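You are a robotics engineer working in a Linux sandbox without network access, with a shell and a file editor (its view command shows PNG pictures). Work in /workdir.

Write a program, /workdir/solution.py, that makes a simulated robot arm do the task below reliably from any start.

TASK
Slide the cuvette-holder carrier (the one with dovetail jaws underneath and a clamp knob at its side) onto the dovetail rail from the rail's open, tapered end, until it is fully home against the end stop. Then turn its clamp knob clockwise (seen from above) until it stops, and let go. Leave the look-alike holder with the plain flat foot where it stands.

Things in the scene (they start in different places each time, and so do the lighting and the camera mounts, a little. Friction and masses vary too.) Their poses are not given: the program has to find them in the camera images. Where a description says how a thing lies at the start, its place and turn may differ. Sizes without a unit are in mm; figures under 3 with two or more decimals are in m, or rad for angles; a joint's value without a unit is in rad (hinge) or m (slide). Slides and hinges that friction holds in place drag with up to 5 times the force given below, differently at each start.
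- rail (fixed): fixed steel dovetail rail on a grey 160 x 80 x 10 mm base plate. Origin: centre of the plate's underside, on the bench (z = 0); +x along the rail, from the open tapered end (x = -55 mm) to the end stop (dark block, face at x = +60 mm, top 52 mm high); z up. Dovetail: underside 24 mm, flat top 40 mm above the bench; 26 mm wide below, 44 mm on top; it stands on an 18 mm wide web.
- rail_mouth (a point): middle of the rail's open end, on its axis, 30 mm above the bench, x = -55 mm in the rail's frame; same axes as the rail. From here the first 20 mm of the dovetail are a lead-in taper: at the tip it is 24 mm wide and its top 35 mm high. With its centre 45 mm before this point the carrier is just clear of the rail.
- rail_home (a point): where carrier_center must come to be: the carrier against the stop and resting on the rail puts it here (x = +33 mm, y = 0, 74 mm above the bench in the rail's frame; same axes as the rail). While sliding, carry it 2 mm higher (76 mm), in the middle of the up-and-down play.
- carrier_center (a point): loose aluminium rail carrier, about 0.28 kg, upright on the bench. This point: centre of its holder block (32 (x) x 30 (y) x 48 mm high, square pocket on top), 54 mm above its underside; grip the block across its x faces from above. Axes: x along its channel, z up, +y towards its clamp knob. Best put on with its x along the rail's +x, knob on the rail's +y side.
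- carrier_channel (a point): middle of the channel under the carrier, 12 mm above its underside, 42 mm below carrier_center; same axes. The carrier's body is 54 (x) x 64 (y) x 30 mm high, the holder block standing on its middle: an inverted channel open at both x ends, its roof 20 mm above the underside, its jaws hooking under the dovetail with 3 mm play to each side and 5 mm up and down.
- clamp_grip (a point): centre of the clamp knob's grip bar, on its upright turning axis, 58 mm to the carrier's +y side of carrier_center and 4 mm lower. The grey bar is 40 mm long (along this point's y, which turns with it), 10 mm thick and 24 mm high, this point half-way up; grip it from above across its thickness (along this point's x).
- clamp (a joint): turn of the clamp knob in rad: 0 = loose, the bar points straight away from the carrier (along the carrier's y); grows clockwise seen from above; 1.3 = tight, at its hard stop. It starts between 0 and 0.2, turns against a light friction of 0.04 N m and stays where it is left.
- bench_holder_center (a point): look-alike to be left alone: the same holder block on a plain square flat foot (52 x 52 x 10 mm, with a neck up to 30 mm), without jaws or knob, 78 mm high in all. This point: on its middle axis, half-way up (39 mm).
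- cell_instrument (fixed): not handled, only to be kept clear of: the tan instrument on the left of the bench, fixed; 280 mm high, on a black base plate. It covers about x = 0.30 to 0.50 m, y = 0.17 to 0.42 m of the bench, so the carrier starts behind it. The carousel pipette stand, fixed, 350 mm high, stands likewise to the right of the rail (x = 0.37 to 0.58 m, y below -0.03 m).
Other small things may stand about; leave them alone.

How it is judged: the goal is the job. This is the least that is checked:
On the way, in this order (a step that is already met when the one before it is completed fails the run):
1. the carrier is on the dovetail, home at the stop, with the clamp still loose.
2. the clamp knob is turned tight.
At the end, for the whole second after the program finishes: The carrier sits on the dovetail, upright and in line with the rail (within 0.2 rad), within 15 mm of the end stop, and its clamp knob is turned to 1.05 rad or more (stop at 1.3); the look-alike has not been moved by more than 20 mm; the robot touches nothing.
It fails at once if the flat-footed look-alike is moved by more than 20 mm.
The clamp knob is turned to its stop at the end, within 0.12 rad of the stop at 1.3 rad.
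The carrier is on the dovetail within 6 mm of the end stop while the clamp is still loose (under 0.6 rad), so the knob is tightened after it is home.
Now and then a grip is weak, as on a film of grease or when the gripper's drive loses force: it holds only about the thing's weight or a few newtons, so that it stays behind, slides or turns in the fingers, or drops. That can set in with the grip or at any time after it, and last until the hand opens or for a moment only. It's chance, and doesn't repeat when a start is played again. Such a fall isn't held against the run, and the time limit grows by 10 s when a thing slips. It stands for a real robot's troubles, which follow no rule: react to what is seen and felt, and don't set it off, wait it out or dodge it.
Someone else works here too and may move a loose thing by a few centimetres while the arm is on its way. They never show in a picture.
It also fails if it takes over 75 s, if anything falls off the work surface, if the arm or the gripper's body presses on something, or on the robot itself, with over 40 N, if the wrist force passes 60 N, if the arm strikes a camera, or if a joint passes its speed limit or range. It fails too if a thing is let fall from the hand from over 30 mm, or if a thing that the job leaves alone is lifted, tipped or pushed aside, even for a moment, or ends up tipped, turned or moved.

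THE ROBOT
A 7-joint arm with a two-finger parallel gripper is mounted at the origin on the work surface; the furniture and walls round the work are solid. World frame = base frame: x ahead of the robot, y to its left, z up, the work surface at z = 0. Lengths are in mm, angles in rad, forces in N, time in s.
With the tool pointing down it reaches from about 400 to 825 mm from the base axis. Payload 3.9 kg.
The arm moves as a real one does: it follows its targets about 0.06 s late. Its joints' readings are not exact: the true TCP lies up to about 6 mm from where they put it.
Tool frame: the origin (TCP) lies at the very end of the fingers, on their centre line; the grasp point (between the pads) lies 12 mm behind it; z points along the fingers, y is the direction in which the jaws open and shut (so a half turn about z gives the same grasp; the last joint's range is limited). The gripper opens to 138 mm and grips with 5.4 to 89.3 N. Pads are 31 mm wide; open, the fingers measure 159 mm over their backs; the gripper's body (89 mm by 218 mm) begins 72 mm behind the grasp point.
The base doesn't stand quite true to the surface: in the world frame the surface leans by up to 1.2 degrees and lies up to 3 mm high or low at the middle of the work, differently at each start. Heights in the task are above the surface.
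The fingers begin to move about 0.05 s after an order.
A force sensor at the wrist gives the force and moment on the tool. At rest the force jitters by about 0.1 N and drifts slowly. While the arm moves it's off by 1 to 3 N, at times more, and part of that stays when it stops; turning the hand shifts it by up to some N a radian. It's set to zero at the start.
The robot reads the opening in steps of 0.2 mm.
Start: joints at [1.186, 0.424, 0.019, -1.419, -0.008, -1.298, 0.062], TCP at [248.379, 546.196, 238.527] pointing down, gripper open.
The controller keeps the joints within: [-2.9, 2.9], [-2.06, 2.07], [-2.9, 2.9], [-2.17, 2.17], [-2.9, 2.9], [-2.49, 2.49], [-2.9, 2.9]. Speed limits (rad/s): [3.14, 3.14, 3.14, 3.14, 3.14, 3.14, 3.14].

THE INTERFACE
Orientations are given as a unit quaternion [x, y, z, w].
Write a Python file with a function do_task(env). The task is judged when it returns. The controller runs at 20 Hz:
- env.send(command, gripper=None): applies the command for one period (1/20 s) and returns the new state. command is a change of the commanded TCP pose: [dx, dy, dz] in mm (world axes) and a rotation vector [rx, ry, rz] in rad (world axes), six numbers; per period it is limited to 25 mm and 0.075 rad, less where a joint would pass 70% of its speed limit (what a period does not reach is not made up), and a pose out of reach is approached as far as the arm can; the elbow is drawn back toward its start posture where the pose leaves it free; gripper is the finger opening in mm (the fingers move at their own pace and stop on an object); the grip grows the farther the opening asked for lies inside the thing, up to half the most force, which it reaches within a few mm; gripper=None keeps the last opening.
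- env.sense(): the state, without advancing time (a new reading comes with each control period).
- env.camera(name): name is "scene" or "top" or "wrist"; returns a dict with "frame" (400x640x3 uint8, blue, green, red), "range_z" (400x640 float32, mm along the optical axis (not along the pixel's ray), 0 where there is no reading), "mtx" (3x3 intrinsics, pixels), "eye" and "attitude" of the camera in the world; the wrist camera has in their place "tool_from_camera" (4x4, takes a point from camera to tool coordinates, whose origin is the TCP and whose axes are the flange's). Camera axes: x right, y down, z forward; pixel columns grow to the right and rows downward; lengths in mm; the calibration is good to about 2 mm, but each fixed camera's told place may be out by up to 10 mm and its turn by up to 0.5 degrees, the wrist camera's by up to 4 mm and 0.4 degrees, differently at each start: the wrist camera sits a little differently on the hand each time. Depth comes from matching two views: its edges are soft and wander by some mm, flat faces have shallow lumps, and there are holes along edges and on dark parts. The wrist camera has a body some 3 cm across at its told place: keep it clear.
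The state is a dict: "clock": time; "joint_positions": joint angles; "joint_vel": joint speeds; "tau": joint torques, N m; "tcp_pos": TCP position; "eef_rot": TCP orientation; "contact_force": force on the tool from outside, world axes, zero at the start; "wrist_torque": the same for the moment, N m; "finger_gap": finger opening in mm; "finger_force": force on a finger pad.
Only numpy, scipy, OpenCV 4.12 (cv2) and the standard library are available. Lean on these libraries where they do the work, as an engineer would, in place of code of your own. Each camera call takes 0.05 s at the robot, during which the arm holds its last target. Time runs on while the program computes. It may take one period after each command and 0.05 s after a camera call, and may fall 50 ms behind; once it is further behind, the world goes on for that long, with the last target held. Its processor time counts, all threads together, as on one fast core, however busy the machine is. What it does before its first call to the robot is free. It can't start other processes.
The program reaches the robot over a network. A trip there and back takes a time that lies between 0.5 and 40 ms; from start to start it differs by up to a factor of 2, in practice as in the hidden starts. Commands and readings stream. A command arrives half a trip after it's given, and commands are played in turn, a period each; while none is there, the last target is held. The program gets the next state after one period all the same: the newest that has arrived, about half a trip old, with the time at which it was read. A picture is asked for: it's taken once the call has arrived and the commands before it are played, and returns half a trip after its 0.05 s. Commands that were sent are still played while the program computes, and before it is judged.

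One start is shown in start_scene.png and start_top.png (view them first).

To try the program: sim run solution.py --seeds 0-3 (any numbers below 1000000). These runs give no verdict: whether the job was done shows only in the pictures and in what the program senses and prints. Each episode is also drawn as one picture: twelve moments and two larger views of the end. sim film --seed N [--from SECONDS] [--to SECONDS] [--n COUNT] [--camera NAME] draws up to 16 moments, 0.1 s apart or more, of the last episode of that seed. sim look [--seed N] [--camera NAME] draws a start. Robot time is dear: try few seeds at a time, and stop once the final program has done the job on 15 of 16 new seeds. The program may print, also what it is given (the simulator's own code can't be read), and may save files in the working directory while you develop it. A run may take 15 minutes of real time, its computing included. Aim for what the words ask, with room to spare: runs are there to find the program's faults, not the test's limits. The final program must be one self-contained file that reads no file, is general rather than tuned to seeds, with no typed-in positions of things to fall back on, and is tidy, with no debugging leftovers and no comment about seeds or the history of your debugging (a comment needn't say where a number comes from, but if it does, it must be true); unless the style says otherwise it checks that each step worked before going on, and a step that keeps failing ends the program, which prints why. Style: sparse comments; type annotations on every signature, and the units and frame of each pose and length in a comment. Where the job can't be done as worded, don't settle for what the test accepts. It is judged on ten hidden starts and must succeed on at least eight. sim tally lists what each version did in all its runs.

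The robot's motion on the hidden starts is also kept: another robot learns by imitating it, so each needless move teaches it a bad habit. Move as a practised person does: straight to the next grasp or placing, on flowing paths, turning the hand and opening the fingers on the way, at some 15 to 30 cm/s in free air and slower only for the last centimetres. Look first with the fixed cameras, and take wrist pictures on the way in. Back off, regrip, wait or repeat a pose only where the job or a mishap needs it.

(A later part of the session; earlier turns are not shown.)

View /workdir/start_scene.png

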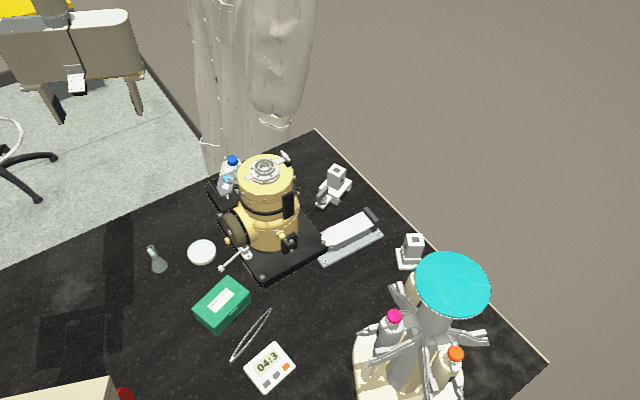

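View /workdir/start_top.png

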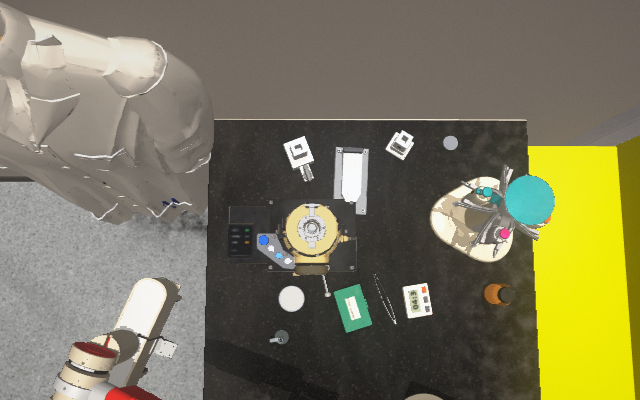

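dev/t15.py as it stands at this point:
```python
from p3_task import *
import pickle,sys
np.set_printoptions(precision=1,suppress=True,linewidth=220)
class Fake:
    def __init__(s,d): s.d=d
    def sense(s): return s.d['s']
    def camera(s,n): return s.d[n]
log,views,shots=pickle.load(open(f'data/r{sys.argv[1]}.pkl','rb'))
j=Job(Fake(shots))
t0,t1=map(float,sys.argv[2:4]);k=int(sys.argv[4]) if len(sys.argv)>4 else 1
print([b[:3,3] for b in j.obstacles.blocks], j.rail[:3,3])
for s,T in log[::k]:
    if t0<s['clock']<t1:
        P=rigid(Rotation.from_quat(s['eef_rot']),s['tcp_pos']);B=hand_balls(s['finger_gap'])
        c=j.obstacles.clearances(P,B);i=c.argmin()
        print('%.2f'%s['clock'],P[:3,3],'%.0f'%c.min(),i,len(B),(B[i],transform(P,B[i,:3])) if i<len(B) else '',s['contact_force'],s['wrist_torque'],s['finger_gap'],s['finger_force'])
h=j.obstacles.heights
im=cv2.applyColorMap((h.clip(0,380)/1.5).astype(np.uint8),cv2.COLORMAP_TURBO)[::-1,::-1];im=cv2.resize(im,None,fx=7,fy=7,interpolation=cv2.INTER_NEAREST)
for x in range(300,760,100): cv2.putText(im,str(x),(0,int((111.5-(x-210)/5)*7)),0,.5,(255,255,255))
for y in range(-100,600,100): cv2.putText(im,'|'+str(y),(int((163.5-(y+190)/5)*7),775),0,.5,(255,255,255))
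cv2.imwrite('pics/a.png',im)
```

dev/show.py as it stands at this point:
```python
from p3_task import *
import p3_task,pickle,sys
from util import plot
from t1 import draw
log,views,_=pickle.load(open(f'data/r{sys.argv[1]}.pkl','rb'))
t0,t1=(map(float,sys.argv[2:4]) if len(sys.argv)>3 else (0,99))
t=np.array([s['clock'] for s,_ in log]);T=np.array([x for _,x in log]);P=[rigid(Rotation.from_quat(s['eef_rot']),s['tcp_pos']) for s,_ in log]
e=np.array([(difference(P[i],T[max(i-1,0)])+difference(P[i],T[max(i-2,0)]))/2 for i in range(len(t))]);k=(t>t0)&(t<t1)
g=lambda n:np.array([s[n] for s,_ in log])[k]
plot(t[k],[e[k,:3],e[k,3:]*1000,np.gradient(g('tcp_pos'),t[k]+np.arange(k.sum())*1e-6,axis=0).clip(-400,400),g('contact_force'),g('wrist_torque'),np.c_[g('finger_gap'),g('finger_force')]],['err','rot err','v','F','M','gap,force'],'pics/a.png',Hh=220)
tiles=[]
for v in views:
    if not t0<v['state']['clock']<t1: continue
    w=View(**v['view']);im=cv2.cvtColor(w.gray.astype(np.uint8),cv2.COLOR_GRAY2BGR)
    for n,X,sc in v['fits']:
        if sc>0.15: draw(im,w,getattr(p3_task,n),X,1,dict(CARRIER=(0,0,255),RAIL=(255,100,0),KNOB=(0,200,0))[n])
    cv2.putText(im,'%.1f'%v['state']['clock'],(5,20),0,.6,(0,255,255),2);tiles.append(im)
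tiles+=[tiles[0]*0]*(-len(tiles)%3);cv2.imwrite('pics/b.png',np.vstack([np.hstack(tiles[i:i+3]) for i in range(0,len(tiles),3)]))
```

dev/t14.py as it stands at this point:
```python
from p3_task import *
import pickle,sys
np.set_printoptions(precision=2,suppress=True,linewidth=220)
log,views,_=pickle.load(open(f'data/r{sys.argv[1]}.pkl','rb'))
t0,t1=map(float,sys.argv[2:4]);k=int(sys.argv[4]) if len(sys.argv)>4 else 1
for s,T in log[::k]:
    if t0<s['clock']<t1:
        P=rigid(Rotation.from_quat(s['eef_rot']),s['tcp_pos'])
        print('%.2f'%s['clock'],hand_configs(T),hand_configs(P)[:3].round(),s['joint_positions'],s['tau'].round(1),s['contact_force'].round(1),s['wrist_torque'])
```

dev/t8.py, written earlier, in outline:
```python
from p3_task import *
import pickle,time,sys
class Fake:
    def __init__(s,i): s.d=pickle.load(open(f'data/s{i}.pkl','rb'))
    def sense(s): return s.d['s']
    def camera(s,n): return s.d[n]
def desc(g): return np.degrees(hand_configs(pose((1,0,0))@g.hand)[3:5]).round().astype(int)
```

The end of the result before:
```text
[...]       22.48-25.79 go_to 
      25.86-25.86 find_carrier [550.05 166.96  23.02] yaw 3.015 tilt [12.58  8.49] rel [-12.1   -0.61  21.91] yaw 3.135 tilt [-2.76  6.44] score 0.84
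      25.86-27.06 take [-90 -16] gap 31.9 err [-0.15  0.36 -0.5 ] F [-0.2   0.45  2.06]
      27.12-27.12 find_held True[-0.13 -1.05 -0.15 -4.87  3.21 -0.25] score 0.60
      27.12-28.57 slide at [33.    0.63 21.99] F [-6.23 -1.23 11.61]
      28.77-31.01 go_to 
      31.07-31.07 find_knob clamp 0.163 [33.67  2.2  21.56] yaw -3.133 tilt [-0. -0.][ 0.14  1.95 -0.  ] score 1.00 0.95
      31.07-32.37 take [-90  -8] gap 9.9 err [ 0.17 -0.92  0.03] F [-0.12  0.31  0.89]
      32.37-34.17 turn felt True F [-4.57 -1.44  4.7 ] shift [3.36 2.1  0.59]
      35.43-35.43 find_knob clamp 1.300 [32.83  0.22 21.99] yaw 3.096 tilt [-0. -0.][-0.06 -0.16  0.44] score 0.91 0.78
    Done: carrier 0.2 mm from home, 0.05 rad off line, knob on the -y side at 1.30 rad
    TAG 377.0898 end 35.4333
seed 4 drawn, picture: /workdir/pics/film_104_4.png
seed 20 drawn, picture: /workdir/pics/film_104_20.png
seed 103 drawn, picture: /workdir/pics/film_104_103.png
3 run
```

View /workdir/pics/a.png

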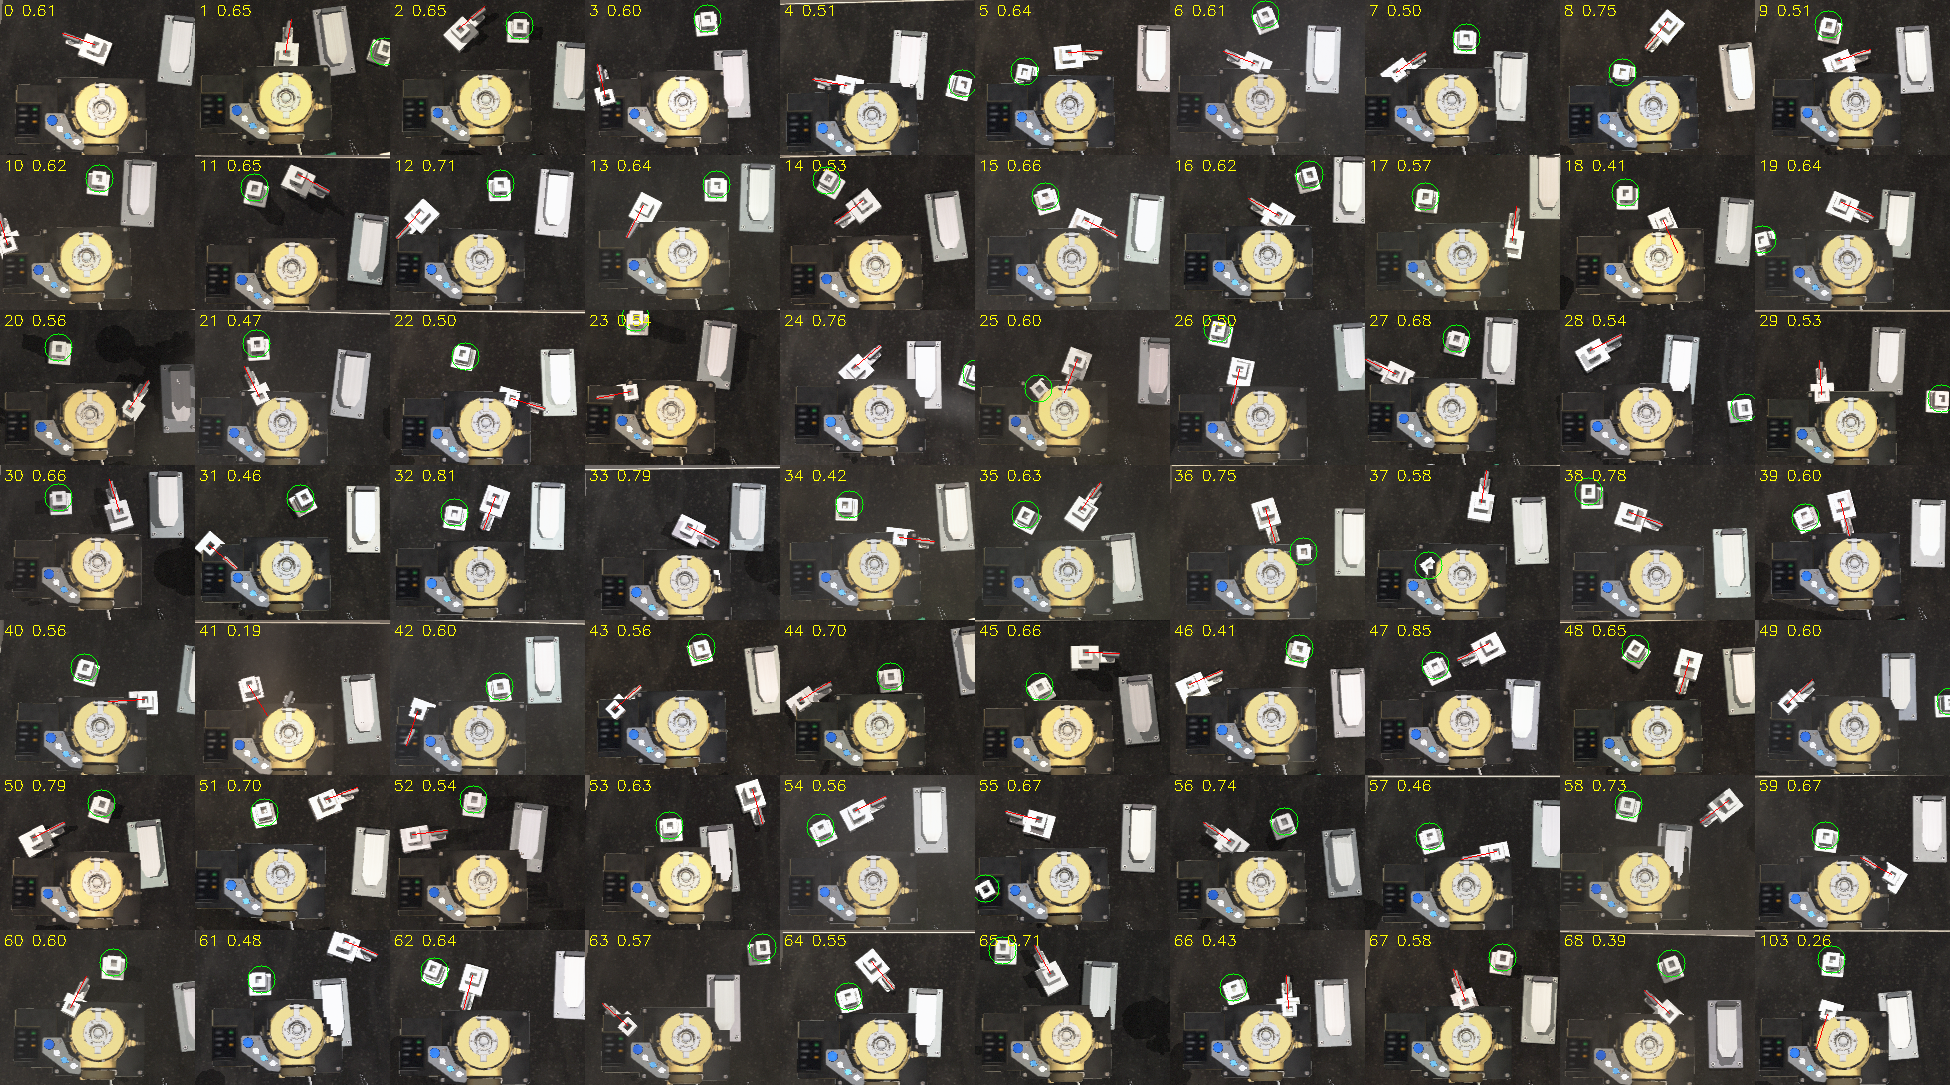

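```bash
cd /workdir; export OMP_NUM_THREADS=1; python dev/t15.py 20 11.3 11.9;python dev/t15.py 20 33.3 33.8; python dev/t15.py 20 24.3 25.1; python dev/show.py 20 20 33; python dev/t15.py 20 0 0;  python dev/t14.py 103 6 8.3 3 | cut -c1-160
```

View /workdir/pics/b.png

View /workdir/pics/film_104_20.png

```text
[array([601.3, 320.4,   5.7])] [492.5  46.6   9.8]
11.31 [436.4 182.2  57.7] -11 69 75 (array([ -43.,   -5., -108.,   17.]), array([449.8, 196.3, 172.4])) [-0.2 -1.6  0.4] [-0.2  0.2  0. ] 37.523 0.0
11.36 [436.6 182.1  57.8] -12 4 75 (array([-10.5,  19.9,  -5. ,   6. ]), array([425.7, 201.3,  64.4])) [ 0.2 -1.8 -1.7] [-0.2  0.3  0. ] 29.83 44.641928002238274
11.41 [436.5 182.2  57.7] -12 4 75 (array([-10.5,  19.9,  -5. ,   6. ]), array([425.6, 201.4,  64.4])) [-0.  -1.6  1.3] [-0.2  0.1  0. ] 29.83 44.64151203632355
11.66 [436.5 182.2  57.7] -12 4 75 (array([-10.5,  20. ,  -5. ,   6. ]), array([425.6, 201.4,  64.4])) [ 0.1 -1.7 -0.2] [-0.3  0.2  0. ] 29.987 7.966169212013483
11.71 [436.5 182.2  57.7] -12 4 75 (array([-10.5,  20. ,  -5. ,   6. ]), array([425.6, 201.4,  64.4])) [ 0.1 -1.7 -0.1] [-0.2  0.2 -0. ] 29.987 7.880378533154726
11.76 [436.5 182.2  57.7] -12 4 75 (array([-10.5,  20. ,  -5. ,   6. ]), array([425.6, 201.4,  64.4])) [ 0.2 -1.7 -0.2] [-0.2  0.2  0. ] 29.987 7.869931329041719
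11.81 [436.5 182.2  57.7] -11 69 75 (array([ -43.,   -5., -108.,   17.]), array([449.8, 196.3, 172.4])) [-0.2 -1.4 -0.2] [-0.2  0.2  0. ] 34.382999999999996 0.0
11.86 [436.5 182.2  57.7] -11 69 75 (array([ -43.,   -5., -108.,   17.]), array([449.8, 196.3, 172.4])) [-0.2 -1.3 -0.1] [-0.2  0.2  0. ] 39.407 0.0
[array([601.3, 320.4,   5.7])] [492.5  46.6   9.8]
33.31 [314.1 -76.8  59. ] -7 71 75 (array([  50.,  -10., -184.,   22.]), array([410.4, -64. , 223.4])) [0.7 0.1 0.7] [-0.1 -0.3  0. ] 29.83 44.6530694514513
33.36 [314.1 -76.8  59. ] -7 71 75 (array([  50.,  -10., -184.,   22.]), array([410.4, -63.9, 223.4])) [ 0.6 -0.2  0.2] [-0.1 -0.3  0.1] 29.83 44.64193515479565
33.52 [314.1 -76.8  59. ] -7 71 75 (array([  50.,  -10., -184.,   22.]), array([410.4, -64. , 223.3])) [ 0.8 -0.3  0.3] [-0.1 -0.3  0. ] 29.987 7.815882079303265
33.58 [314.1 -76.8  59. ] -7 71 75 (array([  50.,  -10., -184.,   22.]), array([410.4, -64. , 223.3])) [ 0.7 -0.4  0.1] [-0.1 -0.3  0.1] 29.987 6.626686826348305
33.62 [314.1 -76.8  59. ] -7 71 75 (array([  50.,  -10., -184.,   22.]), array([410.4, -64. , 223.3])) [ 0.7 -0.3  0.2] [-0.1 -0.3  0.1] 29.987 6.497324611991644
33.67 [314.1 -76.7  58.9] -7 71 75 (array([  50.,  -10., -184.,   22.]), array([410.4, -63.9, 223.3])) [ 0.8 -0.2 -0.1] [ 0.  -0.3  0. ] 34.382999999999996 0.0
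33.73 [314.1 -76.7  58.9] -7 71 75 (array([  50.,  -10., -184.,   22.]), array([410.4, -63.9, 223.3])) [ 0.9 -0.7 -0. ] [-0.  -0.3  0. ] 39.407 0.0
[array([601.3, 320.4,   5.7])] [492.5  46.6   9.8]
24.35 [408.4  43.1  81.3] 10 56 75 (array([  0.,  97., -99.,  13.]), array([427.3, -51.7, 180.7])) [ 0.8 -0.  -2.9] [ 0.  -0.3  0. ] 29.83 44.59968455135822
24.40 [411.4  43.2  81.4] 10 56 75 (array([  0.,  97., -99.,  13.]), array([430.3, -51.6, 180.7])) [ 0.9 -0.1 -2.6] [ 0.  -0.3  0. ] 29.83 44.5998640358448
24.45 [414.4  43.2  81.4] 10 68 75 (array([  18.,   96., -186.,   13.]), array([467.5, -48.7, 262.7])) [ 0.8  0.4 -2.6] [-0.  -0.3  0. ] 29.83 44.599833972752094
24.50 [417.6  43.3  81.5] 6 68 75 (array([  18.,   96., -186.,   13.]), array([470.8, -48.7, 262.7])) [-0.   0.6 -2.6] [-0.  -0.3  0. ] 29.83 44.60011996328831
24.55 [421.2  43.5  81.6] 3 68 75 (array([  18.,   96., -186.,   13.]), array([474.5, -48.7, 262.7])) [-0.3 -0.1 -2.5] [ 0.  -0.3  0. ] 29.83 44.59979597479105
24.60 [425.1  43.6  81.6] -1 68 75 (array([  18.,   96., -186.,   13.]), array([478.4, -48.6, 262.7])) [ 0.4 -0.1 -1.4] [ 0.  -0.3  0. ] 29.83 44.59967829287052
24.65 [429.   43.8  81.7] -5 68 75 (array([  18.,   96., -186.,   13.]), array([482.3, -48.6, 262.7])) [ 0.7  0.7 -3.3] [ 0.1 -0.3  0. ] 29.83 44.59968309849501
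24.70 [432.8  43.6  81.7] -9 68 75 (array([  18.,   96., -186.,   13.]), array([486.3, -48.6, 262.8])) [ 0.8  0.4 -2.3] [ 0.  -0.3  0. ] 29.83 44.59974020719528
24.75 [436.7  43.3  81.8] -12 68 75 (array([  18.,   96., -186.,   13.]), array([490.3, -48.8, 262.9])) [ 0.5 -0.4 -2.3] [-0.  -0.3  0. ] 29.83 44.59993187338114
24.80 [440.6  43.2  81.9] -14 68 75 (array([  18.,   96., -186.,   13.]), array([493.9, -48.9, 263. ])) [-1.1  0.7 -2.1] [-0.1 -0.4 -0.2] 29.83 44.60951171815395
24.85 [439.6  43.4  82.4] -14 68 75 (array([  18.,   96., -186.,   13.]), array([494.8, -48.8, 262.9])) [-6.1  1.4 -3. ] [ 0.1  0.2 -0.7] 29.83 44.597851149737835
24.90 [439.7  44.2  82.1] -15 68 75 (array([  18.,   96., -186.,   13.]), array([495.4, -48.3, 262.3])) [-13.8   4.4   1. ] [-0.1  0.7 -1.6] 29.83 44.59979675710201
24.95 [439.9  45.3  81.8] -15 68 75 (array([  18.,   96., -186.,   13.]), array([496.5, -47.1, 261.8])) [-21.3   4.1   4.2] [-0.4  1.4 -2.1] 29.83 44.60082616657019
25.00 [440.1  46.   81.3] -14 68 75 (array([  18.,   96., -186.,   13.]), array([497.4, -45.9, 261.3])) [-18.1   1.6   5.3] [-1.7  1.  -2.1] 29.83 44.609926007688046
[array([601.3, 320.4,   5.7])] [492.5  46.6   9.8]
6.10 [505.48 274.07 104.68  -0.29   0.48   0.01] [505. 276. 104.] [ 0.33  0.73  0.08 -1.32  0.25 -1.47  0.61] [ -2.  -27.2   2.4  14.2  -0.7  -1.6   0.1] [-0.3 
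6.25 [505.48 274.07 104.68  -0.29   0.48   0.01] [509. 270. 103.] [ 0.32  0.73  0.09 -1.32  0.25 -1.47  0.62] [  0.8 -30.2   3.4  11.5  -0.4  -0.9   0.2] [-0.5 
6.40 [505.48 274.07 104.68  -0.29   0.48   0.01] [509. 270. 103.] [ 0.32  0.73  0.09 -1.32  0.25 -1.47  0.62] [ -0.2 -35.9   2.9   7.4  -0.4  -0.3   0.1] [-0.6 
6.55 [505.48 274.04 103.95  -0.29   0.48   0.01] [507. 278. 103.] [ 0.32  0.73  0.11 -1.32  0.25 -1.47  0.62] [ -1.  -41.2   2.3   3.8  -0.7  -0.5   0.1] [ 0.1 
6.70 [505.48 274.04  97.82  -0.29   0.48   0.01] [503. 281. 100.] [ 0.33  0.73  0.11 -1.33  0.24 -1.46  0.62] [ -2.9 -27.    2.7   4.3  -0.4  -0.3   0.1] [-0.8 
6.85 [505.48 274.04  84.69  -0.29   0.48   0.01] [505. 278.  92.] [ 0.32  0.74  0.11 -1.34  0.24 -1.44  0.62] [ -2.  -24.9   3.    4.   -0.4  -0.4  -0.2] [-1.  
7.00 [505.48 274.04  69.97  -0.29   0.48   0.01] [506. 274.  77.] [ 0.31  0.75  0.11 -1.35  0.24 -1.42  0.62] [ -2.  -26.2   2.8   4.1  -0.5  -0.4  -0.2] [ 0.  
7.15 [505.48 274.04  58.9   -0.29   0.48   0.01] [508. 269.  63.] [ 0.3   0.77  0.11 -1.36  0.23 -1.39  0.61] [ -1.  -27.2   3.4   4.   -0.3  -0.5  -0.1] [-0.1 
7.30 [505.48 274.04  54.77  -0.29   0.48   0.01] [507. 271.  56.] [ 0.3   0.77  0.12 -1.37  0.23 -1.38  0.61] [  2.5 -27.    2.9   4.   -0.5  -0.4  -0.1] [ 0.  
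7.45 [505.48 274.04  54.45  -0.29   0.48   0.01] [505. 277.  54.] [ 0.3   0.78  0.13 -1.37  0.23 -1.38  0.61] [  2.2 -27.    2.3   3.8  -0.5  -0.4  -0.1] [-0.2 
7.60 [505.48 274.04  54.45  -0.29   0.48   0.01] [503. 279.  54.] [ 0.31  0.78  0.13 -1.37  0.23 -1.38  0.61] [ -1.1 -29.2   2.8   3.8  -0.4  -0.4   0.1] [-0.5 
7.75 [505.48 274.04  54.45  -0.29   0.48   0.01] [502. 280.  54.] [ 0.31  0.78  0.13 -1.37  0.22 -1.38  0.62] [ -2.3 -31.9   2.9   3.7  -0.5  -0.4   0.1] [-0.3 
7.90 [505.48 274.04  54.45  -0.29   0.48   0.01] [505. 276.  53.] [ 0.3   0.78  0.13 -1.37  0.22 -1.38  0.62] [ -1.9 -35.6   3.3   4.2  -0.4  -0.4   0.1] [-0.6 
8.05 [505.48 274.04  54.45  -0.29   0.48   0.01] [508. 270.  53.] [ 0.29  0.78  0.14 -1.37  0.22 -1.38  0.62] [ -1.9 -39.5   3.    3.4  -0.4  -0.4   0.2] [-0.4 
8.20 [505.48 274.04  54.45  -0.29   0.48   0.01] [510. 266.  53.] [ 0.29  0.78  0.13 -1.37  0.22 -1.38  0.62] [  0.5 -44.2   3.4   2.9  -0.5  -0.5   0.2] [-0.1
```

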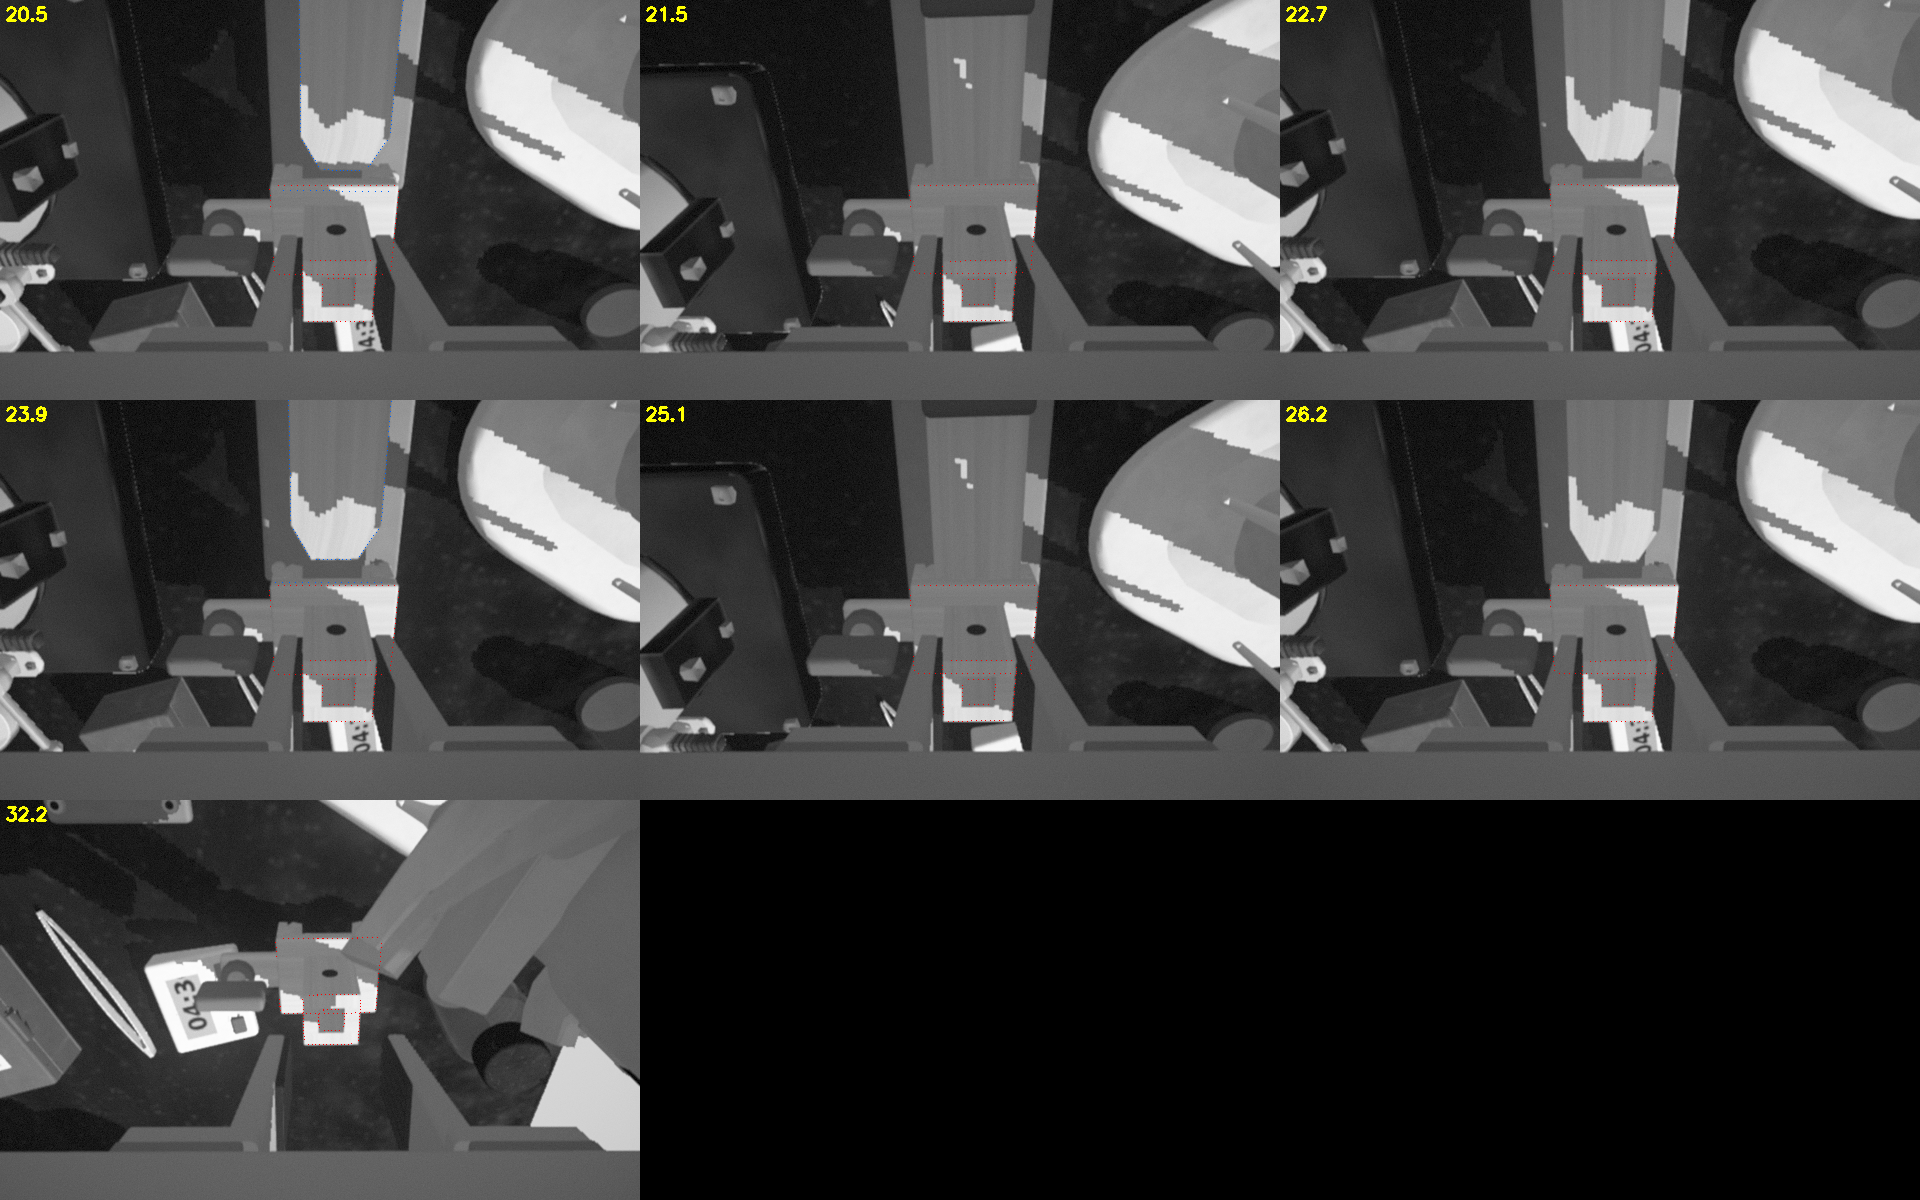

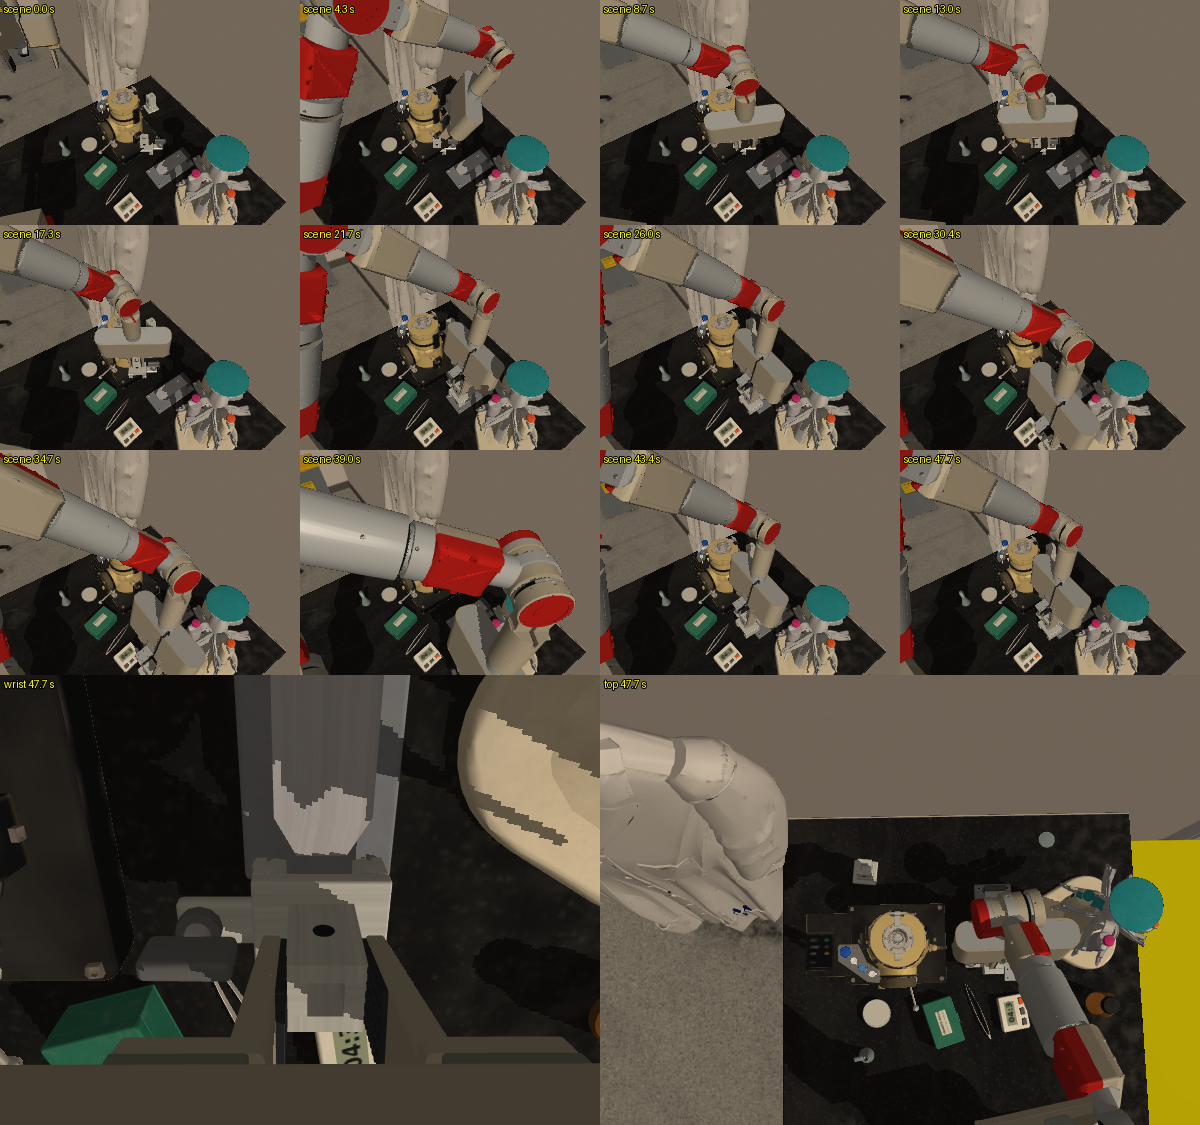

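```bash
cd /workdir; export OMP_NUM_THREADS=1; cat > dev/t20.py <<'E'
from t8 import *
tiles=[]
for i in [20,0,8,14,26,31,37,41,48,52,57,66]:
    f=Fake(i);j=Job(f);h=j.obstacles.heights
    d=f.d;tcp=rigid(Rotation.from_quat(d['s']['eef_rot']),d['s']['tcp_pos'])
    top,bench=registered(fixed_view(d['top']),View.of(d['wrist'],tcp@true_mount(d['wrist'],d['s']['finger_gap'])))
    p=top.points(1);p=p[abs(bench.height(p))<10];g=top.probe(p)[1];print(i,np.percentile(top.gray[::8,::8],15),np.percentile(g,[15,50,75,90,97,99]),len(j.planner.rests(j.carrier,on_rail(j.rail,-88,0))[0]))
    im=cv2.applyColorMap((np.sqrt(h.clip(0,100)/100)*255).astype(np.uint8),cv2.COLORMAP_TURBO)[::-1,::-1];tiles.append(cv2.resize(im,None,fx=3,fy=3,interpolation=cv2.INTER_NEAREST))
cv2.imwrite('pics/a.png',np.vstack([np.hstack(tiles[i:i+4]) for i in range(0,12,4)]))
E
python dev/t20.py
```

View /workdir/pics/a.png

```text
20 38.0 [ 26.  39.  50.  61. 141. 199.] 32
0 40.0 [ 34.    39.    44.    51.   126.   214.34] 240
8 43.0 [ 37.  44.  50.  59. 142. 234.] 240
14 36.0 [ 27.  36.  41.  50. 147. 231.] 232
26 45.0 [ 34.  44.  50.  59. 157. 245.] 240
31 41.0 [ 35.  41.  47.  57. 119. 228.] 214
37 42.0 [ 35.  41.  47.  55. 137. 239.] 240
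41 50.0 [ 38.  49.  60.  73. 133. 209.] 240
48 39.0 [ 33.  39.  44.  52. 158. 224.] 109
52 35.0 [ 28.  35.  40.  48. 142. 214.] 86
57 38.0 [ 31.  38.  44.  53. 172. 227.] 240
66 44.0 [ 32.  43.  56.  74. 157. 236.] 182
```

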